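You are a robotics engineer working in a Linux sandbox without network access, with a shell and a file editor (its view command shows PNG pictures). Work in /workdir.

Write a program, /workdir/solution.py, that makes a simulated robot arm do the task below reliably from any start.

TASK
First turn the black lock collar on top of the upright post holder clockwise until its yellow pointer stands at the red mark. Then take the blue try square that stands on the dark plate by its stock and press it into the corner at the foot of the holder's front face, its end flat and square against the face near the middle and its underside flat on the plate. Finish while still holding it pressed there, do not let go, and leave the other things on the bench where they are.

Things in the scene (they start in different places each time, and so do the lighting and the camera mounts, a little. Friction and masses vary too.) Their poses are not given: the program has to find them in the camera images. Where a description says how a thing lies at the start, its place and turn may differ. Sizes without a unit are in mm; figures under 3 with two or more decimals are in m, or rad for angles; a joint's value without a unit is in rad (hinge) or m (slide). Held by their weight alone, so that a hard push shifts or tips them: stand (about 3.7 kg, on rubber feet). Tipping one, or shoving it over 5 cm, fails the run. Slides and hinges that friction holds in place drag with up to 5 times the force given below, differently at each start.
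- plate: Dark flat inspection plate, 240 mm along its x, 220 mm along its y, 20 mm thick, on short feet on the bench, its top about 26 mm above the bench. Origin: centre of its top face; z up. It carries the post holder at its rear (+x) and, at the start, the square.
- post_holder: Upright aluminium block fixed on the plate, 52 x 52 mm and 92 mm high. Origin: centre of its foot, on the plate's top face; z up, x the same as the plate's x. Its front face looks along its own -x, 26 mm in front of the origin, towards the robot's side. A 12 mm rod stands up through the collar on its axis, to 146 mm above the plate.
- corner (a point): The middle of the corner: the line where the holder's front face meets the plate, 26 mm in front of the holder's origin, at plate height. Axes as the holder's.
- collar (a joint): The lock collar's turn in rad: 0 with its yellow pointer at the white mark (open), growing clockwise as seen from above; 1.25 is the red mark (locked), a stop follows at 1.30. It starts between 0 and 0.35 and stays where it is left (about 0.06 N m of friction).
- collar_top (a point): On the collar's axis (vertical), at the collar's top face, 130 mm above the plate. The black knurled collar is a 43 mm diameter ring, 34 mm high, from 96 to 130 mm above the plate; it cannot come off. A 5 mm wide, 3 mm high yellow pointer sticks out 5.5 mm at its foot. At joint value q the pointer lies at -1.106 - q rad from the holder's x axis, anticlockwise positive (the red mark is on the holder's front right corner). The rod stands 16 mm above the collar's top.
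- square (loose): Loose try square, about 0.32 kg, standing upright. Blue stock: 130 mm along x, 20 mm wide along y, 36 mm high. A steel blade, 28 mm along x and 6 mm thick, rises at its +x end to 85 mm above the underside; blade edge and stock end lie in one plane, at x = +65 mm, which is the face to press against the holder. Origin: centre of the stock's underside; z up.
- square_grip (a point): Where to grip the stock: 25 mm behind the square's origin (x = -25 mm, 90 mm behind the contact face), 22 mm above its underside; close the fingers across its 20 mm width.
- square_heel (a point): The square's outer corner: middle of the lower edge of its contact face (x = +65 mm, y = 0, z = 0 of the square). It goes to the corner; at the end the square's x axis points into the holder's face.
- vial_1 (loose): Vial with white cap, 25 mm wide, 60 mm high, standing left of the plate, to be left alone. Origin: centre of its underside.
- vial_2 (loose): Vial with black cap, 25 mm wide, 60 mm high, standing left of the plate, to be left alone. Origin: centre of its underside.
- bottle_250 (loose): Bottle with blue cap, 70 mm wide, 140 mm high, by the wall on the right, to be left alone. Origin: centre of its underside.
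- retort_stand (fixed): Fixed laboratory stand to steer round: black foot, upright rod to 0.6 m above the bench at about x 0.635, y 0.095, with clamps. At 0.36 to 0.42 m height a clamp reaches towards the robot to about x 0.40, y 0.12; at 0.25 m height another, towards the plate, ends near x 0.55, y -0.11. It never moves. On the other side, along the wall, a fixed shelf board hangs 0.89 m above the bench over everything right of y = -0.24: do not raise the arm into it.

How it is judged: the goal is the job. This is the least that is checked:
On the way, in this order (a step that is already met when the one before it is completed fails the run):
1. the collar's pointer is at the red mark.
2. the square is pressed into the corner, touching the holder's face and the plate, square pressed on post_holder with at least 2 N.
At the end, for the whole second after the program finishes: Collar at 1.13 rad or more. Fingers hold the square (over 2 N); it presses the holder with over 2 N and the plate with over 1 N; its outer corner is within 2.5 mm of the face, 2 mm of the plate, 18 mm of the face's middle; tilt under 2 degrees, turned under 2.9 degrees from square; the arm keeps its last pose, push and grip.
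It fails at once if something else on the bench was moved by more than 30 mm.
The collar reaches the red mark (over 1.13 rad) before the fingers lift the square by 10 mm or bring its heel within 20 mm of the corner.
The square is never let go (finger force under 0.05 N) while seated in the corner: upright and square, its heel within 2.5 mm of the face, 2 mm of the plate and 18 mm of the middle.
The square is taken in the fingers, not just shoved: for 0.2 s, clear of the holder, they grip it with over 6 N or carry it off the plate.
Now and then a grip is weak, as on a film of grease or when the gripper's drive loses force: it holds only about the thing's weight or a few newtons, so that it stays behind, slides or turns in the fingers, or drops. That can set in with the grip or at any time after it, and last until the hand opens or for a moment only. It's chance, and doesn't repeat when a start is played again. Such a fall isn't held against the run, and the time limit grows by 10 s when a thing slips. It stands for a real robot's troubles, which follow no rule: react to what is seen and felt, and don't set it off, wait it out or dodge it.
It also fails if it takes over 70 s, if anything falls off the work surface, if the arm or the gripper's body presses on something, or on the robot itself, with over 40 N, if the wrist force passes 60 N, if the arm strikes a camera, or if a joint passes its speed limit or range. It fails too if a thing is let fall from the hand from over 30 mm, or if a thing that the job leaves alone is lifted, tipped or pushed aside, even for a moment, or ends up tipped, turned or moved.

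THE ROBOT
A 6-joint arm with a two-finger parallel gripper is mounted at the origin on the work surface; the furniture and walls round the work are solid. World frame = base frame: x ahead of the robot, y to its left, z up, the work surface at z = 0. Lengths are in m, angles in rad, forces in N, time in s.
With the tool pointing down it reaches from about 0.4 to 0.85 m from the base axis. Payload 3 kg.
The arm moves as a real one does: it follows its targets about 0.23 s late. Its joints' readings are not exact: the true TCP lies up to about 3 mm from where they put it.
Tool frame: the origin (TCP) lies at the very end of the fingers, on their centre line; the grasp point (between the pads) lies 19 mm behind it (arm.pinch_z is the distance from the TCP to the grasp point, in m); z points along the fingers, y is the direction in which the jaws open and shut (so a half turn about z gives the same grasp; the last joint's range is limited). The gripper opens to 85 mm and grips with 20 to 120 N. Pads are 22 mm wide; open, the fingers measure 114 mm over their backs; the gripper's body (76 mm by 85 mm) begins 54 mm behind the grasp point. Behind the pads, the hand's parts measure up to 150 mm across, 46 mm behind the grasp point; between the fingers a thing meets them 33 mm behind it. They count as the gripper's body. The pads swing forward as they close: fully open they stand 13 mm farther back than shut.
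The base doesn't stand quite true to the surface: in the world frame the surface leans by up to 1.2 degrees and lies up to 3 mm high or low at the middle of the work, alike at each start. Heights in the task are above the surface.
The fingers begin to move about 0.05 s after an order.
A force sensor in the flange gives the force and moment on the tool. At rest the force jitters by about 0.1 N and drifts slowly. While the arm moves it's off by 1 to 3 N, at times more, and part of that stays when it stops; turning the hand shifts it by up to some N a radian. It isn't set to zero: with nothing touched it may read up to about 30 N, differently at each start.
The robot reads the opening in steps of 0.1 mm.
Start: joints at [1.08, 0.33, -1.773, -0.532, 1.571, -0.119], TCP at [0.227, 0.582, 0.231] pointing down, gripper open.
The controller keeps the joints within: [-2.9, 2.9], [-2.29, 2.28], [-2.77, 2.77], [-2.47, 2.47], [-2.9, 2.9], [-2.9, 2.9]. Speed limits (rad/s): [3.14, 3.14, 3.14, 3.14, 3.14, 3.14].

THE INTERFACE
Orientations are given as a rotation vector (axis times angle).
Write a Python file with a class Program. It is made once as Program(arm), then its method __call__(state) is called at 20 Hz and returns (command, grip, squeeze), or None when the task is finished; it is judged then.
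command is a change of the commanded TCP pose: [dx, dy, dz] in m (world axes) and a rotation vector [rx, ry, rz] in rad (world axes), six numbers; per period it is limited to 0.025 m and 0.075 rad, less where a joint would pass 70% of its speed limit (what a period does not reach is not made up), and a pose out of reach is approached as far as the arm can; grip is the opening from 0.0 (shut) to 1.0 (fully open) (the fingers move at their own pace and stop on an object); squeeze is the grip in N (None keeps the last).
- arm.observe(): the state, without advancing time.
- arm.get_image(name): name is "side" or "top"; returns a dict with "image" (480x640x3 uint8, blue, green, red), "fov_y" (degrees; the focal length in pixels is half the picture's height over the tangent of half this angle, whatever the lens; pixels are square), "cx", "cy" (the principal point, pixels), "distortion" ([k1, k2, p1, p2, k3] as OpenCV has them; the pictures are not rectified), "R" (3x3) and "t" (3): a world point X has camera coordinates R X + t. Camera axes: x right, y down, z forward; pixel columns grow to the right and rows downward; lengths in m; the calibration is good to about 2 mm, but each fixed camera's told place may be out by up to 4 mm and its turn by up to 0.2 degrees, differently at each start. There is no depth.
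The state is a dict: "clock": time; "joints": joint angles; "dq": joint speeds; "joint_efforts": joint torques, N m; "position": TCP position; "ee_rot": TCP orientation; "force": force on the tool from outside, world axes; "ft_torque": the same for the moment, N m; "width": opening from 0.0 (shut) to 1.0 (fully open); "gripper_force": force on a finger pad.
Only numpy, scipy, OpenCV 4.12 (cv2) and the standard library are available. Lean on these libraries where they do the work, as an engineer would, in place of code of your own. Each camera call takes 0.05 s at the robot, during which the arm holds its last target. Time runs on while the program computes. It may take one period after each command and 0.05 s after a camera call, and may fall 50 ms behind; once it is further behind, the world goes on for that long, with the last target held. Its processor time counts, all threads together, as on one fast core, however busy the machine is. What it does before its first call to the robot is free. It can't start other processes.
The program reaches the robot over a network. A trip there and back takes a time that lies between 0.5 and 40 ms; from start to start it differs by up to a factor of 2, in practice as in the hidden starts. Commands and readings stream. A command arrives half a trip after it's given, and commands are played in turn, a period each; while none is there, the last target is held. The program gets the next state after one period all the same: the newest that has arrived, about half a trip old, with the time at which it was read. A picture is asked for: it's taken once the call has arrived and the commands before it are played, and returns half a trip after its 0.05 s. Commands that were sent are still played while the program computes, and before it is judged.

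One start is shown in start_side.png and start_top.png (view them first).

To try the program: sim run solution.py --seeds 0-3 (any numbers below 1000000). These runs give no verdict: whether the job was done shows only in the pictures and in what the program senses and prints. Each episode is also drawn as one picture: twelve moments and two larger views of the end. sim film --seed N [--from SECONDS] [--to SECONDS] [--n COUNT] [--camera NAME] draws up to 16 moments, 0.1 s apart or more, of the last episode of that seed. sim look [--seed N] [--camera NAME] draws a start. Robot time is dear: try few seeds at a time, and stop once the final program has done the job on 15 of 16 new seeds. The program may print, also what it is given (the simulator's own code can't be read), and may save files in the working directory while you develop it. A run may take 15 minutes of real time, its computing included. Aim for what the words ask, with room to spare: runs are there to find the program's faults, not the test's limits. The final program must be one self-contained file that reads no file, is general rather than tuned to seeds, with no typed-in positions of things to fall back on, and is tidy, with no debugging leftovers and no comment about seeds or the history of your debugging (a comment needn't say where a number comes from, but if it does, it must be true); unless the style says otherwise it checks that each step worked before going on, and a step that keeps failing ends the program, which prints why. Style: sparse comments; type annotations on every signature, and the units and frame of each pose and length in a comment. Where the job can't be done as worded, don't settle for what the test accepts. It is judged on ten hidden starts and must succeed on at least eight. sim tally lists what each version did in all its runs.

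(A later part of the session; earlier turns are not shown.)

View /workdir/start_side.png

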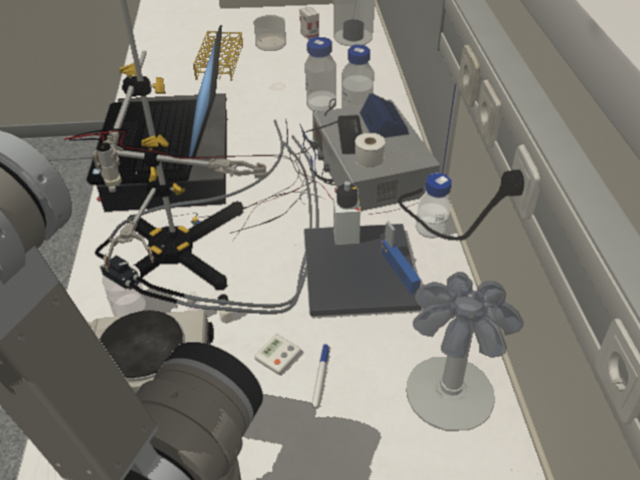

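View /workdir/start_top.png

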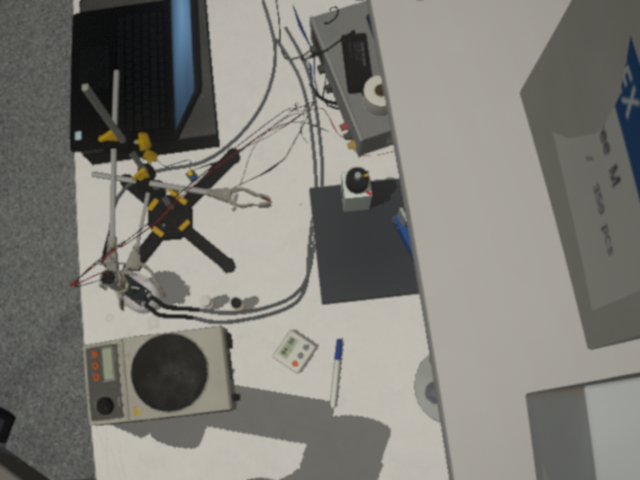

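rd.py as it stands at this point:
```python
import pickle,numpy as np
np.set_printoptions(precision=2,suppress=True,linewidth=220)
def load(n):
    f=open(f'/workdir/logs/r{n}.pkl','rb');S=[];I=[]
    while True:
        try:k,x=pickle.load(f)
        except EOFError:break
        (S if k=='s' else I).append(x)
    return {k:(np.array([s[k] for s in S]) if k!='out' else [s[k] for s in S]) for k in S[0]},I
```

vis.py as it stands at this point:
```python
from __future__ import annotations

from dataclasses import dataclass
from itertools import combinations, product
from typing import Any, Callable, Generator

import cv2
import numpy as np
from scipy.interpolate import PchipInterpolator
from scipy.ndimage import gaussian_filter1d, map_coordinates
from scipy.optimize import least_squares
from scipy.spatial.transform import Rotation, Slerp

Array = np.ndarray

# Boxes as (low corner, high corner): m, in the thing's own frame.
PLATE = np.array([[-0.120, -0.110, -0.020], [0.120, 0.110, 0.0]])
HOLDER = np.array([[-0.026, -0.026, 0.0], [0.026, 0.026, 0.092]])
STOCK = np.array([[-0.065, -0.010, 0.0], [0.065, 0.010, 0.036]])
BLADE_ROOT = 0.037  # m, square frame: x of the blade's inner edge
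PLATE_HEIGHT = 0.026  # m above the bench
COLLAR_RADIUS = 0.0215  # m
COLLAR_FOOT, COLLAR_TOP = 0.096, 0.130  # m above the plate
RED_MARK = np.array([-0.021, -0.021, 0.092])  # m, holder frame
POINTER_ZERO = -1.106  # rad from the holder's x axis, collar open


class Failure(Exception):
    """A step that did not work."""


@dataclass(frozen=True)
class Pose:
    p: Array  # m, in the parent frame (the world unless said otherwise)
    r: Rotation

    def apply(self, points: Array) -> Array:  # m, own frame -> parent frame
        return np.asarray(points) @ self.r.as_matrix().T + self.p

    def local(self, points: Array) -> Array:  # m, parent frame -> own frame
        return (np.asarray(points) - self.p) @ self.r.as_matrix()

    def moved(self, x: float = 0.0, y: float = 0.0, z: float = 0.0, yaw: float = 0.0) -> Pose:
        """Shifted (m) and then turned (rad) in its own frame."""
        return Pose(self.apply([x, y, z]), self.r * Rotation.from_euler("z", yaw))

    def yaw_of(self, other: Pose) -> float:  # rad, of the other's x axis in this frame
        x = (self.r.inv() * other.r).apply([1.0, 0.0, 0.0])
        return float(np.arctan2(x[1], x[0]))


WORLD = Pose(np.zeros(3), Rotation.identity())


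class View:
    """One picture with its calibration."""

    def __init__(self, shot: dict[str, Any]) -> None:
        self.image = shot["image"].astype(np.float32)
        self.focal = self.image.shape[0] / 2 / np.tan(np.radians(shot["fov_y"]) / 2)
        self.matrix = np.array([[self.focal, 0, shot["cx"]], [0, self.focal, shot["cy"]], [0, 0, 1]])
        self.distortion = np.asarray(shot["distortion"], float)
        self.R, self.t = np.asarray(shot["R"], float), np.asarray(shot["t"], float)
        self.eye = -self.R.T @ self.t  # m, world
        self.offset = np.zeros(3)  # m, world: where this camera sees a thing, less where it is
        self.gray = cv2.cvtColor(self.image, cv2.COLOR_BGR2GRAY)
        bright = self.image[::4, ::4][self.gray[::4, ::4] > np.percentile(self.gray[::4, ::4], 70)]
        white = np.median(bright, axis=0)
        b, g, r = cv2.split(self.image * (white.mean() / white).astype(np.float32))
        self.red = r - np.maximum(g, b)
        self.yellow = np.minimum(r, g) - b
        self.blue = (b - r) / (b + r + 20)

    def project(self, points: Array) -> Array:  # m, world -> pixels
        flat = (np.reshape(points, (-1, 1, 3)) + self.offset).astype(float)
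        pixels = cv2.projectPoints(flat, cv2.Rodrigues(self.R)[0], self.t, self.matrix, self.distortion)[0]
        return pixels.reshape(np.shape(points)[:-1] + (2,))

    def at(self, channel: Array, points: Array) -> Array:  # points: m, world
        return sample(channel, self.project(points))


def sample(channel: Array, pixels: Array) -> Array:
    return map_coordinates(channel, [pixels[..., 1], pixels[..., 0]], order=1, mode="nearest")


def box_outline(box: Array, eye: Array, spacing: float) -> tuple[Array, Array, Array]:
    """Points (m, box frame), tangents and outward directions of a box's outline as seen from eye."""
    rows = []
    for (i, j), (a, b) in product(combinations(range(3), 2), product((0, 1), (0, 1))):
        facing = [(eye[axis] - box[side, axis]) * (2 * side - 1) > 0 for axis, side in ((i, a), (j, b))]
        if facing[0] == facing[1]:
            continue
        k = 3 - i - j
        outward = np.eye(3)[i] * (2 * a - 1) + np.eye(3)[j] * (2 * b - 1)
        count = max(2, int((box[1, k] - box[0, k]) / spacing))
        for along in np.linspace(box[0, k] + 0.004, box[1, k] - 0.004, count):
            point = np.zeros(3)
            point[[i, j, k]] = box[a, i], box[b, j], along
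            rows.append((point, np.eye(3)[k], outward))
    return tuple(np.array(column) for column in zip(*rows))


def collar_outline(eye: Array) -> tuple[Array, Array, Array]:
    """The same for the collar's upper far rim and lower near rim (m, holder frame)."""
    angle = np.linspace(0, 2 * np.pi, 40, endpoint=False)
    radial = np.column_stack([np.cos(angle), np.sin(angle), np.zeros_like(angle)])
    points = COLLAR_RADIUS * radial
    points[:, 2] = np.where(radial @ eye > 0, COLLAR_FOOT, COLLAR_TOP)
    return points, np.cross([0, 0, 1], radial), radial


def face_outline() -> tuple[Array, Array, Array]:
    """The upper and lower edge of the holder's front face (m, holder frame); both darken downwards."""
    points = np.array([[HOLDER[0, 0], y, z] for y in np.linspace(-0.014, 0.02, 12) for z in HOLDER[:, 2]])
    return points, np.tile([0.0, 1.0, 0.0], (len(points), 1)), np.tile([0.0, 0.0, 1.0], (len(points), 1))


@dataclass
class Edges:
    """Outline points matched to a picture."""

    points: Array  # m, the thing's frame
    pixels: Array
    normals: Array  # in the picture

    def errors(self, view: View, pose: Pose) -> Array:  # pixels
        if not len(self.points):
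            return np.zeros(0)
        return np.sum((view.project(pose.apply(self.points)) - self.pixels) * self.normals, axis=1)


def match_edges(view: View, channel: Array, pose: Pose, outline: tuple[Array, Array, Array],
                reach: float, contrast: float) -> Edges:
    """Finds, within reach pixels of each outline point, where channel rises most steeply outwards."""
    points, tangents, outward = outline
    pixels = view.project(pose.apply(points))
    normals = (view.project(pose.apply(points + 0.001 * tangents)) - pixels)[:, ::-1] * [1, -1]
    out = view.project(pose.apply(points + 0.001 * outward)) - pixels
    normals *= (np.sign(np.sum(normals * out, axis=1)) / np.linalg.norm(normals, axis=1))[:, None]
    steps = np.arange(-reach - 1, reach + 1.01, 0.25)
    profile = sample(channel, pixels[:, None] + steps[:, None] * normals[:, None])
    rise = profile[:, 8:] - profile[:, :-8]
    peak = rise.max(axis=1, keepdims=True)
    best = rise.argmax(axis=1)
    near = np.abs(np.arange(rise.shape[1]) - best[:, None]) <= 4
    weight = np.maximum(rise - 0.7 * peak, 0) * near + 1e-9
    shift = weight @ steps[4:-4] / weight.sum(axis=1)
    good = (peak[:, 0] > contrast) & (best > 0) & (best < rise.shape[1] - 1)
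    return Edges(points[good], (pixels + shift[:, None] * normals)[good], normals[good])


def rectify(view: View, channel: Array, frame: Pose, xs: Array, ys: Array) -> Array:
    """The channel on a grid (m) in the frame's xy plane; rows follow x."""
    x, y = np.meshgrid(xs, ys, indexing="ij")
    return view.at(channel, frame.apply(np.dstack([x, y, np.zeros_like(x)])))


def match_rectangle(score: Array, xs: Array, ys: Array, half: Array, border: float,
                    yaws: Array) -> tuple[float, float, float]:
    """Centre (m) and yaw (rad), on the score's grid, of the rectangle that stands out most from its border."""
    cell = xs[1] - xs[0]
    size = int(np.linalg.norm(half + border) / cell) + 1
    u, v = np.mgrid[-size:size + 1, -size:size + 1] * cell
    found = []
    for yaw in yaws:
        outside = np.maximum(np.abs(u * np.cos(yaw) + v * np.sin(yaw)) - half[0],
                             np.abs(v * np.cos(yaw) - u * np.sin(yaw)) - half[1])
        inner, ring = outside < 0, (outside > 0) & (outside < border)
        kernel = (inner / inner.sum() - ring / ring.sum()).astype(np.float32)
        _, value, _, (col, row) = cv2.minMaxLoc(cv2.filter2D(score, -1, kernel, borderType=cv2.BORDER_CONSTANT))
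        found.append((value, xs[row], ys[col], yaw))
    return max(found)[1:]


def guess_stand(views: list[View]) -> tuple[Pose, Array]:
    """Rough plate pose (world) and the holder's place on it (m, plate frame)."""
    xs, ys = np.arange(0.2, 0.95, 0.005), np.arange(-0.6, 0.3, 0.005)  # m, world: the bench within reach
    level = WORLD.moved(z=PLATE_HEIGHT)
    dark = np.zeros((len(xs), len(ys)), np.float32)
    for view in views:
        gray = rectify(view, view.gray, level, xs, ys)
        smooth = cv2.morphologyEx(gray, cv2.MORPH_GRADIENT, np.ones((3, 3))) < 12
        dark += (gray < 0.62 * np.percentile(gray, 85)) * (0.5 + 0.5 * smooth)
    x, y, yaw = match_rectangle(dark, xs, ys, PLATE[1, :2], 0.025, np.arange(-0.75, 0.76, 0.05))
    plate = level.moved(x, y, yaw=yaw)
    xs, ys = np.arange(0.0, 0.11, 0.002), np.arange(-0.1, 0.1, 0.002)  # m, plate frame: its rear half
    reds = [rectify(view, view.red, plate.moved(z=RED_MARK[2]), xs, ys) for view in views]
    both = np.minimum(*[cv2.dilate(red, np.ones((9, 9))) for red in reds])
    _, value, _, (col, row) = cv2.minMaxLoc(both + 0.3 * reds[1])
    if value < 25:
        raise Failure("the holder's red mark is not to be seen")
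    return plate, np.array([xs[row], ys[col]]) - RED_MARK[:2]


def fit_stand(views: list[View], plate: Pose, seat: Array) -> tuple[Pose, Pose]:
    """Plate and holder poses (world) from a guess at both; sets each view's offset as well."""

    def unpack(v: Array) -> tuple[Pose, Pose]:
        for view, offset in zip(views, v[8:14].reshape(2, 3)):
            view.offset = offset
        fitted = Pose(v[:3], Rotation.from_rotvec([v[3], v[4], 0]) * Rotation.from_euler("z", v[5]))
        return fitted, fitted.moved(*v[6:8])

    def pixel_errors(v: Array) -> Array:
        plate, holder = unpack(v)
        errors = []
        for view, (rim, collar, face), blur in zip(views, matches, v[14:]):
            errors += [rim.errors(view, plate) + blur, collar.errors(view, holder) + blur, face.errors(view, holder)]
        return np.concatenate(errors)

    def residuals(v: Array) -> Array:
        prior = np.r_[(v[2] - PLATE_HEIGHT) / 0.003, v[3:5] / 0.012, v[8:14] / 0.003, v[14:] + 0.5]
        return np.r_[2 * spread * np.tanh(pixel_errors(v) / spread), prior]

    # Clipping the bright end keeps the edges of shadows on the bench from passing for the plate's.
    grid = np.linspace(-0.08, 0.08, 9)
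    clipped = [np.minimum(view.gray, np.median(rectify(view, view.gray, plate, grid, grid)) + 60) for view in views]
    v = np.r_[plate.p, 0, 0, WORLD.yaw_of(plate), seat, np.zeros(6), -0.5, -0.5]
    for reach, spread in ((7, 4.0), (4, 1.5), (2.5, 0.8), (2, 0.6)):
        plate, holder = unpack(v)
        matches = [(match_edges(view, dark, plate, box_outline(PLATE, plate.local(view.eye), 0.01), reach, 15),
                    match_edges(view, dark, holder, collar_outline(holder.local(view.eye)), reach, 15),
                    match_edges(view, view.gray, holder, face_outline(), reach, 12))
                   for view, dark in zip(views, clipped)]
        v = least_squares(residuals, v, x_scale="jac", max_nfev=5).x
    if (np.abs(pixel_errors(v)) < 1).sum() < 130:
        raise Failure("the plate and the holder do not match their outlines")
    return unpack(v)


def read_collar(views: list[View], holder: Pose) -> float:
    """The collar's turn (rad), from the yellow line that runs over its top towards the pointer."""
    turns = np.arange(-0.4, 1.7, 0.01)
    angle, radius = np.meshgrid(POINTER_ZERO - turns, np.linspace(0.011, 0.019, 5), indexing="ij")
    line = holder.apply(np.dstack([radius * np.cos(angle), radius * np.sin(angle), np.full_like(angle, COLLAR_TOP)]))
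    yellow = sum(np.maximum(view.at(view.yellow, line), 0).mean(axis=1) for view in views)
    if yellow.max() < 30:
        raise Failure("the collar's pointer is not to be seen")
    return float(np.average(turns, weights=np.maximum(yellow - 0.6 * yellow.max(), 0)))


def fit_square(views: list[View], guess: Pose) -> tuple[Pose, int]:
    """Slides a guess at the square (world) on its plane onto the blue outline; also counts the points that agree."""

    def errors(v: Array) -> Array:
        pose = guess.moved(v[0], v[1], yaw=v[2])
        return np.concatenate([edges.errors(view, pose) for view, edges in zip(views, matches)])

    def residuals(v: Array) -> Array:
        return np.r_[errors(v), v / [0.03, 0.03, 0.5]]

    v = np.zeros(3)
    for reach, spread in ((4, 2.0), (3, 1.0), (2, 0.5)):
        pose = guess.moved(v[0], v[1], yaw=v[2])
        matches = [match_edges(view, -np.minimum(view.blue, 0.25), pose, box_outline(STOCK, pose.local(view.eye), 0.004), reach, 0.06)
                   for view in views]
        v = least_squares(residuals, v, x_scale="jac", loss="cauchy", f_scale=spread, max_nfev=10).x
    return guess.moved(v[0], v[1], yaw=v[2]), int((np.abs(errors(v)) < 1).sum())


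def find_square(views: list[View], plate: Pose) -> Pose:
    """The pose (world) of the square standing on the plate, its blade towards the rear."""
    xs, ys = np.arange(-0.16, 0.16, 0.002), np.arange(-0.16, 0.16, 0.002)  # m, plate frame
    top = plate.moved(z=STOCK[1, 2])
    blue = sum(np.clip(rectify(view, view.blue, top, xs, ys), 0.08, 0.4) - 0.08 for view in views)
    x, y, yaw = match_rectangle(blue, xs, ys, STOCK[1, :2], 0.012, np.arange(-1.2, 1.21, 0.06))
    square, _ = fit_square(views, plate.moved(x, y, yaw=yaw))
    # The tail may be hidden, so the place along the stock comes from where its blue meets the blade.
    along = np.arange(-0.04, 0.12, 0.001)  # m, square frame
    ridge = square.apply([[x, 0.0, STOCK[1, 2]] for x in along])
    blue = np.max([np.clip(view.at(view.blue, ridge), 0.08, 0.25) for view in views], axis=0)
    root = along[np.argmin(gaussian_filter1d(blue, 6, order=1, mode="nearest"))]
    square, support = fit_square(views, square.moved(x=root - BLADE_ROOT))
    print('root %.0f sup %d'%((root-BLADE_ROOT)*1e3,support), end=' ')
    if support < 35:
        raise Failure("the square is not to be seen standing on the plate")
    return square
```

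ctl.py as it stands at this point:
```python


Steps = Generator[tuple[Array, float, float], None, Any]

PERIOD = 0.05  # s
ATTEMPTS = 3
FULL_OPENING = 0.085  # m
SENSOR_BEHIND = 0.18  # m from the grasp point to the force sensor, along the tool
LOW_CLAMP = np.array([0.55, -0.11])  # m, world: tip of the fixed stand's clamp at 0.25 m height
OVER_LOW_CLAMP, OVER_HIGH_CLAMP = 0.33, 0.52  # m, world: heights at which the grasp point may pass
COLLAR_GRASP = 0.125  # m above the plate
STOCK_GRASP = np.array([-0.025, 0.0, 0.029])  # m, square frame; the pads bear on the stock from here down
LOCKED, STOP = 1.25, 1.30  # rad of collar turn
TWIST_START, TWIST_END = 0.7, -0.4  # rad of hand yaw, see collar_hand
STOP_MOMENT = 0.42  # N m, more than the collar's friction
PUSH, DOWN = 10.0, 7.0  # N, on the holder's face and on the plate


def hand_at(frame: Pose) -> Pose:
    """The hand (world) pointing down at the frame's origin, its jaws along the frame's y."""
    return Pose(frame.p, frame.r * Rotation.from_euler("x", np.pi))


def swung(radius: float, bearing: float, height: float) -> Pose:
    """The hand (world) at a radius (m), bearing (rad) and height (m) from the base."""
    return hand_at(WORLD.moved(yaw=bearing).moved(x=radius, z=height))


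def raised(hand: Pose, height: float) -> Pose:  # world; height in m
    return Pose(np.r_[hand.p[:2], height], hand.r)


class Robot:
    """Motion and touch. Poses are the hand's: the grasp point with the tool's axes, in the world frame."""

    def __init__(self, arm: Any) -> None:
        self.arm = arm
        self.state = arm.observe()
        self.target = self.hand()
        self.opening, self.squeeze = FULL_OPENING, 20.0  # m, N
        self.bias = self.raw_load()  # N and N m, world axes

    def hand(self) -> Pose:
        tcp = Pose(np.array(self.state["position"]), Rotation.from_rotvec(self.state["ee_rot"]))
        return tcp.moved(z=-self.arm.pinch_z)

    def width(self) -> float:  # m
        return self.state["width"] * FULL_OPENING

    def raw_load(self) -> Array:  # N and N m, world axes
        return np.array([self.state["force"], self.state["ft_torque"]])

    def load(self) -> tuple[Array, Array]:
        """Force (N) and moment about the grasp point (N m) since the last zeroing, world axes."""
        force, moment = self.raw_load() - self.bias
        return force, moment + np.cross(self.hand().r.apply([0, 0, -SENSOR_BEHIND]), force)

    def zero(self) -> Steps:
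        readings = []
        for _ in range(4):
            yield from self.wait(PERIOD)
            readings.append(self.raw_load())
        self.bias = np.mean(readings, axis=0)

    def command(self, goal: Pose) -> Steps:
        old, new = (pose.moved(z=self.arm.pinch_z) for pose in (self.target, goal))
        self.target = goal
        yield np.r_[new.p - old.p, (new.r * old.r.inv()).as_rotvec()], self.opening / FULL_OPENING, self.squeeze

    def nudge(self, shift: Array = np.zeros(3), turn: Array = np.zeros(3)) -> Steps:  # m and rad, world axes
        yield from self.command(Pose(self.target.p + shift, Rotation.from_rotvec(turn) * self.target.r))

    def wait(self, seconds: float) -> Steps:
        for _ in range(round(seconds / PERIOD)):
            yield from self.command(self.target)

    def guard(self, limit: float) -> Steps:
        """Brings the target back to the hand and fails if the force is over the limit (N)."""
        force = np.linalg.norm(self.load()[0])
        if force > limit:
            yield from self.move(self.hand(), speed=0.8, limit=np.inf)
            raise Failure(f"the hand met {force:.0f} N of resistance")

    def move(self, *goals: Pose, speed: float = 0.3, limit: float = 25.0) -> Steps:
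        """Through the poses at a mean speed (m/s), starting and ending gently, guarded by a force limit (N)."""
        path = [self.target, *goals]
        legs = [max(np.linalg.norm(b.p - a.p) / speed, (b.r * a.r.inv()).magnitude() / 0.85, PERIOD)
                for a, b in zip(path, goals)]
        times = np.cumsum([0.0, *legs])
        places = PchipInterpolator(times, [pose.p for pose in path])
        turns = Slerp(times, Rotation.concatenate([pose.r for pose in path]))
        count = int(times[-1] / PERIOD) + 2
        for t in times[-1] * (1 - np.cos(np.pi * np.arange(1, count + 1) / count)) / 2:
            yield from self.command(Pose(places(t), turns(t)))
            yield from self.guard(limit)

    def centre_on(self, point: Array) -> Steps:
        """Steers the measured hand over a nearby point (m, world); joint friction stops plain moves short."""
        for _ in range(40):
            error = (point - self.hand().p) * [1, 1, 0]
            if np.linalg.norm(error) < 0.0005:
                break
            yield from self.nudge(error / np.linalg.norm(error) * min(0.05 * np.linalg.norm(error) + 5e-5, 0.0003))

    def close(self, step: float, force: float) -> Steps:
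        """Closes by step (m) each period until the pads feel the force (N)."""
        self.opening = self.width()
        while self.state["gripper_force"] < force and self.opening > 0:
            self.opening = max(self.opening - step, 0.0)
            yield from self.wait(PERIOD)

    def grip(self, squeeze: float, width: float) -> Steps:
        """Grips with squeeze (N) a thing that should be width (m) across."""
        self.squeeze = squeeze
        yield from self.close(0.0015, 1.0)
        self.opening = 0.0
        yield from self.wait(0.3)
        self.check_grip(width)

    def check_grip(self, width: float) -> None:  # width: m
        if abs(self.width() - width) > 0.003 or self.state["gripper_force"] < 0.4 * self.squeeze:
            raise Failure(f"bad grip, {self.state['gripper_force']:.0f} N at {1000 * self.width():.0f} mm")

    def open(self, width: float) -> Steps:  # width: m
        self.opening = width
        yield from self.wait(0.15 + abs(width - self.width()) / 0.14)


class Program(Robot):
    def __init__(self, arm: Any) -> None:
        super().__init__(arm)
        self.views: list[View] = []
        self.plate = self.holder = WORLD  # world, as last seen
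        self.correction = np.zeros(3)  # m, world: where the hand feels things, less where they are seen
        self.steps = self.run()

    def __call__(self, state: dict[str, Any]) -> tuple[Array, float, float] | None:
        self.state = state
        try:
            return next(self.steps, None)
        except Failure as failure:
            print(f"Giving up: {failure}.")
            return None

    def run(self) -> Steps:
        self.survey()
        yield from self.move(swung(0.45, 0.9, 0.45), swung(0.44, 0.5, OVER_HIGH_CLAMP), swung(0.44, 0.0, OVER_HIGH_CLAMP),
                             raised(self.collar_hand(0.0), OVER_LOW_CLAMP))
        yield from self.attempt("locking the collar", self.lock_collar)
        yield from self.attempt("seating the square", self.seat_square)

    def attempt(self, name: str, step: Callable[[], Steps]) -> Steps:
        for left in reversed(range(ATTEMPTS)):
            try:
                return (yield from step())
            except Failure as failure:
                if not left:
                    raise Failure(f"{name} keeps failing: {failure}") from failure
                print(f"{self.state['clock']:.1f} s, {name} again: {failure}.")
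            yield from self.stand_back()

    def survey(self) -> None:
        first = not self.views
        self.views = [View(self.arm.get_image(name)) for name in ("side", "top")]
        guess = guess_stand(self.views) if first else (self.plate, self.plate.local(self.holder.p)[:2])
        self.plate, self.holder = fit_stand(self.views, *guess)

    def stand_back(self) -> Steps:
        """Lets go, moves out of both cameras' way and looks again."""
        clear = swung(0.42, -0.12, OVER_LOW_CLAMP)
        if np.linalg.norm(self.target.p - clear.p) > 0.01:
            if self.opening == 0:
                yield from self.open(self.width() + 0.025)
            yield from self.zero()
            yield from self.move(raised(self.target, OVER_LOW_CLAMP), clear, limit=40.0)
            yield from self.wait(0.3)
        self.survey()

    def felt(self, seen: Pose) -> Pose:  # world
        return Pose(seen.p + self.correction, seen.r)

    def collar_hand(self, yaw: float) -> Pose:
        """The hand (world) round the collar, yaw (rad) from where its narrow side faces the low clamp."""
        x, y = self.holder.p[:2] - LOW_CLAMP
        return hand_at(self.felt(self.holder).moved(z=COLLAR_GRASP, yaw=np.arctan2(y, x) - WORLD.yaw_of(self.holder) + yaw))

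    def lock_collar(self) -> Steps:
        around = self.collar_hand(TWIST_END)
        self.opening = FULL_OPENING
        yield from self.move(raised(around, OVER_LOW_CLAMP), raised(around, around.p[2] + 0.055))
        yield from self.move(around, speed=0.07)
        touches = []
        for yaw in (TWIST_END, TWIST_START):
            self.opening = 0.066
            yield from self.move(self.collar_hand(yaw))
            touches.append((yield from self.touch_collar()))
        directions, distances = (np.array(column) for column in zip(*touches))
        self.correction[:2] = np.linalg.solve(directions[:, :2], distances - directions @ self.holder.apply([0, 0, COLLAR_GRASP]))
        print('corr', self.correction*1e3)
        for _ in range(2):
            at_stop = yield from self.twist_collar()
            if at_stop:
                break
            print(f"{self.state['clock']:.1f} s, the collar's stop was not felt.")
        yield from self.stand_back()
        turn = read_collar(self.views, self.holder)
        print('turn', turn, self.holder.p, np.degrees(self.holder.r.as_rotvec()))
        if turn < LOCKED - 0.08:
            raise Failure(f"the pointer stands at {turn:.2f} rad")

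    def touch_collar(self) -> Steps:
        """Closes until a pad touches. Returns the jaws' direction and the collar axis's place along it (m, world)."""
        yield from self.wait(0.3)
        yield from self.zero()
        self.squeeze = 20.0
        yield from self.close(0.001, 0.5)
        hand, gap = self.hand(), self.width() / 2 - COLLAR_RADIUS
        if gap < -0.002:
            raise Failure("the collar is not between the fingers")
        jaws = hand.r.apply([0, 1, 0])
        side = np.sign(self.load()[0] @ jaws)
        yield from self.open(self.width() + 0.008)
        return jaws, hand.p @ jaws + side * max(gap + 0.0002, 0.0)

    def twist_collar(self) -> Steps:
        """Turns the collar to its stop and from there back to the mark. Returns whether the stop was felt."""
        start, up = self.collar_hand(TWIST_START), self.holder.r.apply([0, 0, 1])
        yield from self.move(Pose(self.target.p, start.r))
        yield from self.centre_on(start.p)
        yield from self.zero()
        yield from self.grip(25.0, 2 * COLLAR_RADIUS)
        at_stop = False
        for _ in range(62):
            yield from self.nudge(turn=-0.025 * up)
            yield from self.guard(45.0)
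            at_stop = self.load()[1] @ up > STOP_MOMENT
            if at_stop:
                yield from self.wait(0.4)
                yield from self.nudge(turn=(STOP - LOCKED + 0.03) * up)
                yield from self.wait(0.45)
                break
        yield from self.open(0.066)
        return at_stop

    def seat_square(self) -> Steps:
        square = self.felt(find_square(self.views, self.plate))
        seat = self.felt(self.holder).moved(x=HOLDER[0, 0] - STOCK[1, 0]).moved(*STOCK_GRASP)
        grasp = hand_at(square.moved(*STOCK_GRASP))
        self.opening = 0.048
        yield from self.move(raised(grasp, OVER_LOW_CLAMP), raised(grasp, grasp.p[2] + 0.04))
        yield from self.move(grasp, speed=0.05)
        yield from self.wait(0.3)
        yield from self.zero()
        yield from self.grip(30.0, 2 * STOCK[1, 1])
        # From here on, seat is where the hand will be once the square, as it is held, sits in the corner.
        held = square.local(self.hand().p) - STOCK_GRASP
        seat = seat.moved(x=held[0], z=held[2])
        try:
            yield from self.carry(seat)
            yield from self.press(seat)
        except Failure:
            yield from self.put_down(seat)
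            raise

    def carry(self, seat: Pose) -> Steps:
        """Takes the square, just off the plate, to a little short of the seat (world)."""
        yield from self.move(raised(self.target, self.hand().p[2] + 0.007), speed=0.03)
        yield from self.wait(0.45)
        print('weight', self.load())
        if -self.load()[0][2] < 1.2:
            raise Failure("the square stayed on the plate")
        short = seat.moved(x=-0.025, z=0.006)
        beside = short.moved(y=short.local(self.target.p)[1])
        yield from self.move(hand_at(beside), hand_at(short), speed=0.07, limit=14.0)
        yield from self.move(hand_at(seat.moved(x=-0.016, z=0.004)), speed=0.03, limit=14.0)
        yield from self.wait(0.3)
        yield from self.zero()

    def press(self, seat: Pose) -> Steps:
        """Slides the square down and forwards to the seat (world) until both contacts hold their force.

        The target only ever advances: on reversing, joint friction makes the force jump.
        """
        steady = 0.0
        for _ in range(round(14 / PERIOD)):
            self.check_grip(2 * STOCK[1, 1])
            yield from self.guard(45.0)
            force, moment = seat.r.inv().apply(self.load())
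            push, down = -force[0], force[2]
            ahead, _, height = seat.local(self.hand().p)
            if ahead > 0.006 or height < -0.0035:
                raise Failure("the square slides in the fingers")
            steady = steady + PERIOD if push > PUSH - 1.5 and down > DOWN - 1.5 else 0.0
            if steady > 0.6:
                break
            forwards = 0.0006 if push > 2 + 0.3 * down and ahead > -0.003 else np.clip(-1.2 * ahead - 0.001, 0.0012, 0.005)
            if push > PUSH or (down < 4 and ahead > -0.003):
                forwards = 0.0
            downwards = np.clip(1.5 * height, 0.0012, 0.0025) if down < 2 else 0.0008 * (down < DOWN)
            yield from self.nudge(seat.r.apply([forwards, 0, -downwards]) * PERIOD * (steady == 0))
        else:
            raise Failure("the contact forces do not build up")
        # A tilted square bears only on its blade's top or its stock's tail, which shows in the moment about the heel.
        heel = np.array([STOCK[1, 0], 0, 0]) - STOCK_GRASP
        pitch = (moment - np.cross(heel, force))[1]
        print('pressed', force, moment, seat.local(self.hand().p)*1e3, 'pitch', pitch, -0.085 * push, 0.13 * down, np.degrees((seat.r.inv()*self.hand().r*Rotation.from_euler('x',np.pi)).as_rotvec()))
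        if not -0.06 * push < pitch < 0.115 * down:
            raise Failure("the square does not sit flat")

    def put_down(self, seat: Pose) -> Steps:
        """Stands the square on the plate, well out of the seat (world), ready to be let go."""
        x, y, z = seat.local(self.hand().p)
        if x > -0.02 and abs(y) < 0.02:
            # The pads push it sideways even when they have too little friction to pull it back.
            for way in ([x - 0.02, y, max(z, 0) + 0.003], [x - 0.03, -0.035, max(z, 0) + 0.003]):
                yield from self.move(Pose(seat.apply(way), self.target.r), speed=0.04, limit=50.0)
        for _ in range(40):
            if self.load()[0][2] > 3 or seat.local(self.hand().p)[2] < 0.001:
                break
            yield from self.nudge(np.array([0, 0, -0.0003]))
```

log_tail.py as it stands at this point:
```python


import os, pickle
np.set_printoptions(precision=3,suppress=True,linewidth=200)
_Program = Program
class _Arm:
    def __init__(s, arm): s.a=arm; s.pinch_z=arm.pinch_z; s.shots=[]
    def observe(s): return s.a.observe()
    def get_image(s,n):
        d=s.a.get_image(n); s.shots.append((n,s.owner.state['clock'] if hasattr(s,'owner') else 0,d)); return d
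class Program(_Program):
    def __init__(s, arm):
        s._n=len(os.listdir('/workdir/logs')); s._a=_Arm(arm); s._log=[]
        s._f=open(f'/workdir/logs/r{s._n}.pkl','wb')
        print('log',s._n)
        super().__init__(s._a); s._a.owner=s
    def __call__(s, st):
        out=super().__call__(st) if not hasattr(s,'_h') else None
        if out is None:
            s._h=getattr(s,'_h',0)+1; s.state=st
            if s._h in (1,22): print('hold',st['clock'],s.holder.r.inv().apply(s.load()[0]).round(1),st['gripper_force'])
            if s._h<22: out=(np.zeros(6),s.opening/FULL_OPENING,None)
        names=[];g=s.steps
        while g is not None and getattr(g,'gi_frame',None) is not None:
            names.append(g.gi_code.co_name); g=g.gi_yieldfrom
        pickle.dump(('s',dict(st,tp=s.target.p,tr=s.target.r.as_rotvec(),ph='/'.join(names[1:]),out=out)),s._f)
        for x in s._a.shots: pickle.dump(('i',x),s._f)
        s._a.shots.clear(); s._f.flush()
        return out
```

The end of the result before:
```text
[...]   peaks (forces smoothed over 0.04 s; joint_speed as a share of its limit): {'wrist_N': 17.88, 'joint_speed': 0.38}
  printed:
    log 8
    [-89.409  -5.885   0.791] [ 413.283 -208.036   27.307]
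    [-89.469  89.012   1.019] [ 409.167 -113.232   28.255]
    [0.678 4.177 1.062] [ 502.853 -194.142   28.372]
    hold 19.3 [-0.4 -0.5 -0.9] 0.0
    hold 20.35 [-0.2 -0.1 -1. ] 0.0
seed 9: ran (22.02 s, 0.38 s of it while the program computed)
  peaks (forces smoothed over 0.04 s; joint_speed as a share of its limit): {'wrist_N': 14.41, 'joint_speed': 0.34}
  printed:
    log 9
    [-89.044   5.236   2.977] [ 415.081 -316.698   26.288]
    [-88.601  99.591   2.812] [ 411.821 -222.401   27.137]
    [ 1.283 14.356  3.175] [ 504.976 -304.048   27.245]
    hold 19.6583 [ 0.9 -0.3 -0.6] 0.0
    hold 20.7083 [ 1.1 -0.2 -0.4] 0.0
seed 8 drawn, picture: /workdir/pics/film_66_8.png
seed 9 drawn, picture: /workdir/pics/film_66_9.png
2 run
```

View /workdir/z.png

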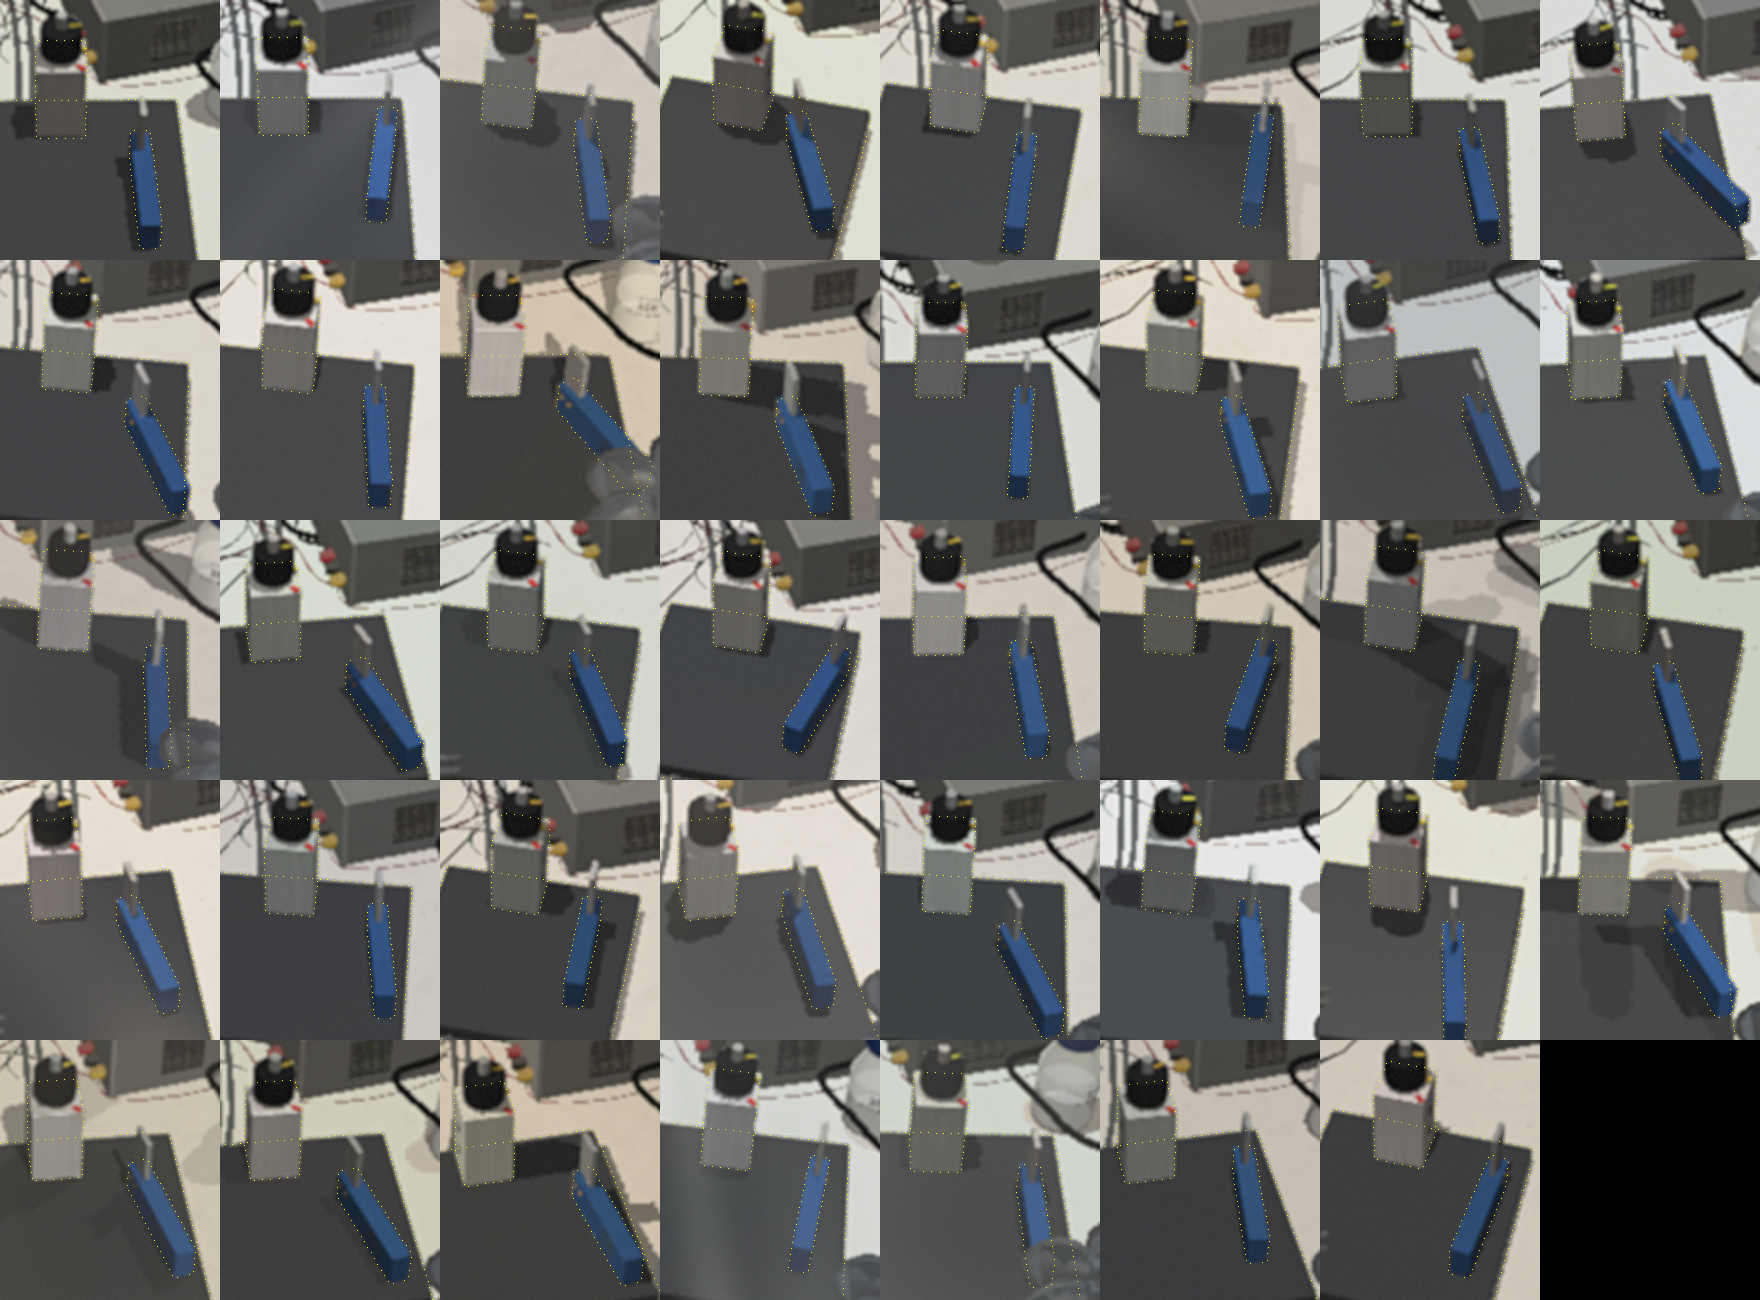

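```bash
cd /workdir; sed -i "s/support < 35/support < 20/; /print('root/d" vis.py; cat > tv4.py <<'E'
import pickle,glob
from vis import *
F=sorted(glob.glob('data2/*'));T=[]
for i in(10,21,37,16):
    d=pickle.load(open(F[i],'rb'))
    views=[View(d[n]) for n in('side','top')]
    pl,h=fit_stand(views,*guess_stand(views)); sq=find_square(views,pl);vw=views[0]
    print(pl.local(sq.p),np.degrees(pl.yaw_of(sq)),sq.apply([-.025,0,0]))
    c=vw.project(sq.apply([0.0,0,0.03])).astype(int)-[35,45];S=6
    im=cv2.resize(vw.image[c[1]:c[1]+90,c[0]:c[0]+70].astype(np.uint8),None,fx=S,fy=S,interpolation=cv2.INTER_CUBIC)
    f=lambda p:tuple(np.round((p-c+.5)*S-.5).astype(int))
    for p in vw.project(sq.apply(np.r_[box_outline(STOCK,sq.local(vw.eye),.005)[0],[[.065,0,.085],[.037,0,.085]]])): cv2.circle(im,f(p),1,(0,255,255),-1)
    T.append(im)
cv2.imwrite('z.png',np.hstack(T))
E
python3 tv4.py
```

View /workdir/z.png

```text
[-1.42188297e-02 -8.08102205e-02 -2.26030121e-18] 26.08243357374629 [ 0.42535835 -0.4219748   0.02778648]
[-2.69545492e-02 -7.15870371e-02  3.29997000e-18] 1.1986394549190644 [ 0.42535856 -0.40091812  0.0241641 ]
[-2.67678442e-02 -7.29628860e-02  3.24374195e-18] 0.40591064005787547 [ 0.4247914  -0.40068272  0.02246296]
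[-2.40602055e-02 -7.74851882e-02 -7.92261510e-20] 2.2838961950418635 [ 0.41834679 -0.38318401  0.02442029]
```

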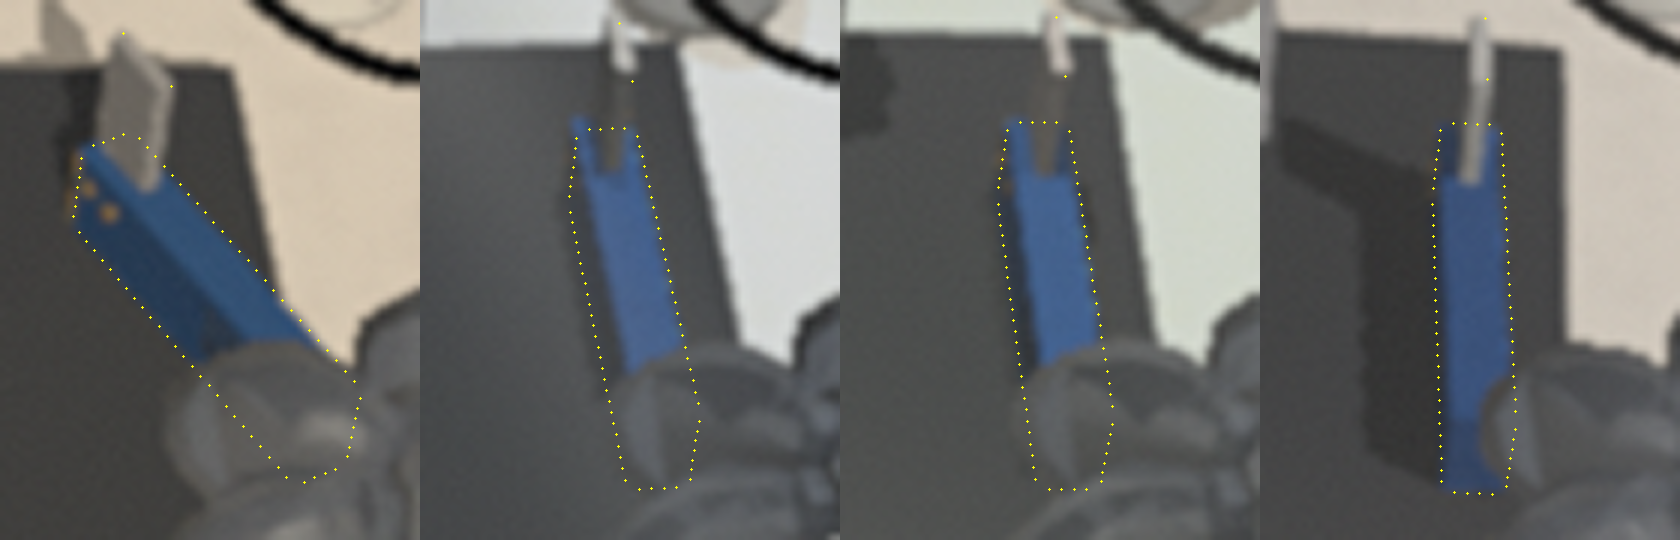

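```bash
cd /workdir; python3 - <<'E'
s=open('ctl.py').read()
import re
s=s.replace("        print('corr', self.correction*1e3)\n","").replace("        print('weight', self.load())\n","")
s=re.sub(r"        print\('turn'.*\n","",s); s=re.sub(r"        print\('pressed'.*\n","",s)
s=s.replace("0.0, 0.029])","0.0, 0.030])")
s=s.replace('''            raise Failure(f"the pointer stands at {turn:.2f} rad")
''','''            raise Failure(f"the pointer stands at {turn:.2f} rad")
        print(f"Collar locked: the pointer is seen at {turn:.2f} rad.")
''')
s=s.replace('''            raise Failure("the square does not sit flat")
''','''            raise Failure("the square does not sit flat")
        print(f"Square seated: {push:.0f} N forwards, {down:.0f} N down, "
              f"{1000 * ahead:+.1f} mm ahead of and {1000 * height:+.1f} mm above where expected.")
''')
s=s.replace('''            forwards = 0.0006 if push > 2 + 0.3 * down and ahead > -0.003 else np.clip(-1.2 * ahead - 0.001, 0.0012, 0.005)
            if push > PUSH or (down < 4 and ahead > -0.003):
                forwards = 0.0
            downwards = np.clip(1.5 * height, 0.0012, 0.0025) if down < 2 else 0.0008 * (down < DOWN)
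            yield from self.nudge(seat.r.apply([forwards, 0, -downwards]) * PERIOD * (steady == 0))
''','''            forwards, downwards = (0.0, 0.0) if steady else press_speeds(push, down, ahead, height)
            yield from self.nudge(seat.r.apply([forwards, 0, -downwards]) * PERIOD)
''')
s=s.replace('''class Robot:''','''def press_speeds(push: float, down: float, ahead: float, height: float) -> tuple[float, float]:
    """Forward and downward speed (m/s) from the two forces (N) and the hand's place (m, seat frame)."""
    if push > PUSH or (down < 4 and ahead > -0.003):
        forwards = 0.0
    elif push > 2 + 0.3 * down and ahead > -0.008:
        forwards = 0.0006
    else:
        forwards = np.clip(-0.6 * ahead, 0.0012, 0.0045)
    if down > DOWN:
        return forwards, 0.0
    return forwards, 0.0008 if down > 2 else np.clip(1.5 * height, 0.0012, 0.0022)


class Robot:''')
s=s.replace("round(14 / PERIOD)","round(18 / PERIOD)")
s=s.replace('''        yield from self.move(raised(around, OVER_LOW_CLAMP), raised(around, around.p[2] + 0.055))
''','''        yield from self.zero()
        yield from self.move(raised(around, OVER_LOW_CLAMP), raised(around, around.p[2] + 0.055))
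''')
s=s.replace("raised(self.collar_hand(0.0), OVER_LOW_CLAMP))","raised(self.collar_hand(TWIST_END), OVER_LOW_CLAMP), limit=35.0)")
open('ctl.py','w').write(s)
s=open('log_tail.py').read()
s=s.replace("if s._h in (1,22): print('hold',st['clock'],s.holder.r.inv().apply(s.load()[0]).round(1),st['gripper_force'])",
"""if s._h==22:
                f,m=s.holder.r.inv().apply(s.load()); print('hold',st['clock'],f.round(1),'pitch %.2f in %.2f %.2f'%((m-np.cross([.09,0,-.03],f))[1],.06*f[0],.115*f[2]),'corr',s.correction*1e3,'rot',np.degrees((s.holder.r.inv()*s.hand().r*Rotation.from_euler('x',np.pi)).as_rotvec()))""")
open('log_tail.py','w').write(s)
E
cat vis.py ctl.py log_tail.py > dev.py; for s in 1 110 121 131; do sim run dev.py --seeds $s-$s; done
```

```text
seed 1: ran (36.13 s, 0.81 s of it while the program computed)
  peaks (forces smoothed over 0.04 s; joint_speed as a share of its limit): {'wrist_N': 20.86, 'joint_speed': 0.46}
  printed:
    log 10
    Collar locked: the pointer is seen at 1.24 rad.
    Square seated: 13 N forwards, 21 N down, +1.1 mm ahead of and +0.3 mm above where expected.
    hold 34.8167 [-13.5   2.7  20.8] pitch 1.23 in -0.81 2.39 corr [ 0.637 -2.651  0.   ] rot [-0.051 -0.139 -0.3  ]
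seed 1 drawn, picture: /workdir/pics/film_67_1.png
1 run
seed 110: ran (36.9 s, 0.82 s of it while the program computed)
  peaks (forces smoothed over 0.04 s; joint_speed as a share of its limit): {'wrist_N': 21.95, 'joint_speed': 0.43}
  printed:
    log 11
    Collar locked: the pointer is seen at 1.28 rad.
    Square seated: 14 N forwards, 21 N down, -0.9 mm ahead of and +0.6 mm above where expected.
    hold 35.5833 [-13.5   2.7  20.7] pitch 1.51 in -0.81 2.38 corr [1.724 0.726 0.   ] rot [-0.012 -0.162 -0.295]
seed 110 drawn, picture: /workdir/pics/film_68_110.png
1 run
seed 121: ran (38.41 s, 0.8 s of it while the program computed)
  peaks (forces smoothed over 0.04 s; joint_speed as a share of its limit): {'wrist_N': 29.28, 'joint_speed': 0.41}
  printed:
    log 12
    Collar locked: the pointer is seen at 1.24 rad.
    Square seated: 15 N forwards, 24 N down, +0.3 mm ahead of and +1.0 mm above where expected.
    hold 37.0833 [-15.9   6.5  24.5] pitch 1.17 in -0.95 2.81 corr [-1.377 -1.169  0.   ] rot [-0.021 -0.11  -0.323]
seed 121 drawn, picture: /workdir/pics/film_69_121.png
1 run
seed 131: ran (38.48 s, 1.01 s of it while the program computed)
  peaks (forces smoothed over 0.04 s; joint_speed as a share of its limit): {'wrist_N': 28.17, 'joint_speed': 0.59}
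  printed:
    log 13
    Collar locked: the pointer is seen at 1.26 rad.
    Square seated: 14 N forwards, 22 N down, +0.4 mm ahead of and +1.2 mm above where expected.
    hold 37.1583 [-13.9   2.7  22.2] pitch 0.97 in -0.83 2.56 corr [-0.981 -0.507  0.   ] rot [-0.031 -0.08  -0.228]
seed 131 drawn, picture: /workdir/pics/film_70_131.png
1 run
```

View /workdir/pics/film_68_110.png

```bash
cd /workdir; python3 - <<'E'
from rd import *
import cv2
from vis import *
T=[]
for n in (10,11,12,13):
    S,I=load(n)
    F=S['force'];print(n,'jmin',S['joints'].min(0),'jmax',S['joints'].max(0),'dq',abs(S['dq']).max(0))
    for ph in('twist_collar/nudge','carry/move'):
        k=[i for i,p in enumerate(S['ph']) if ph in p and 'centre' not in p]; print(ph,'dF',np.abs(F[k]-F[k[0]-20]).max(0),'Mz',np.percentile(S['ft_torque'][k,2]-S['ft_torque'][k[0]-20,2],[50,90]))
    T.append(np.hstack([d['image'][100:380,150:520] for _,_,d in I[2:4]]))
cv2.imwrite('z.png',np.vstack([np.hstack(T[:2]),np.hstack(T[2:])]))
E
```

View /workdir/z.png

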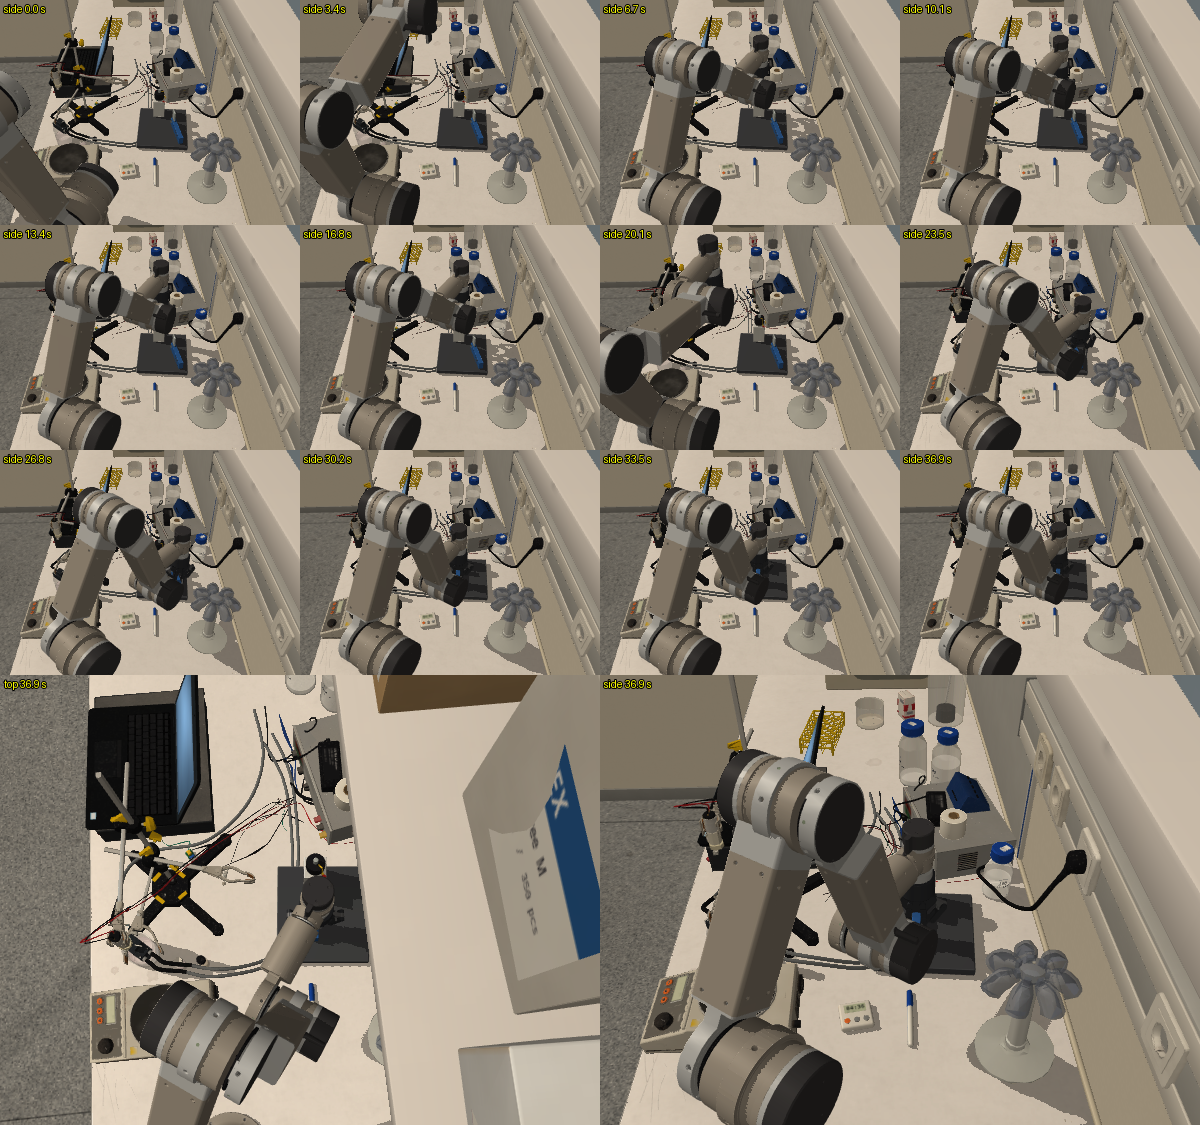

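```text
10 jmin [-0.63 -0.35 -2.35 -1.35  1.57 -0.8 ] jmax [ 1.08  0.63 -1.51  0.34  1.58  0.67] dq [1.13 0.91 0.88 1.45 0.05 1.22]
twist_collar/nudge dF [7.29 5.96 8.06] Mz [0.29 0.31]
carry/move dF [1.12 1.33 5.43] Mz [-0.01  0.02]
11 jmin [-0.77 -0.35 -2.27 -1.28  1.57 -0.94] jmax [ 1.08  0.64 -1.47  0.34  1.58  1.39] dq [1.12 0.82 0.63 1.34 0.06 1.22]
twist_collar/nudge dF [13.35 10.12 14.99] Mz [0.28 0.38]
carry/move dF [2.08 1.43 5.72] Mz [-0.    0.02]
12 jmin [-0.82 -0.35 -2.27 -1.3   1.57 -0.78] jmax [ 1.08  0.68 -1.47  0.34  1.59  1.43] dq [1.12 0.78 0.66 1.27 0.08 1.22]
twist_collar/nudge dF [ 9.97  4.54 15.31] Mz [0.16 0.19]
carry/move dF [1.38 1.33 4.53] Mz [0.01 0.03]
13 jmin [-0.74 -0.36 -2.52 -1.5   1.57 -0.64] jmax [ 1.08  0.57 -1.49  0.34  1.58  1.54] dq [1.12 1.23 0.81 1.86 0.05 1.22]
twist_collar/nudge dF [15.93  4.43 17.45] Mz [0.23 0.31]
carry/move dF [1.56 1.48 5.47] Mz [0.03 0.07]
```

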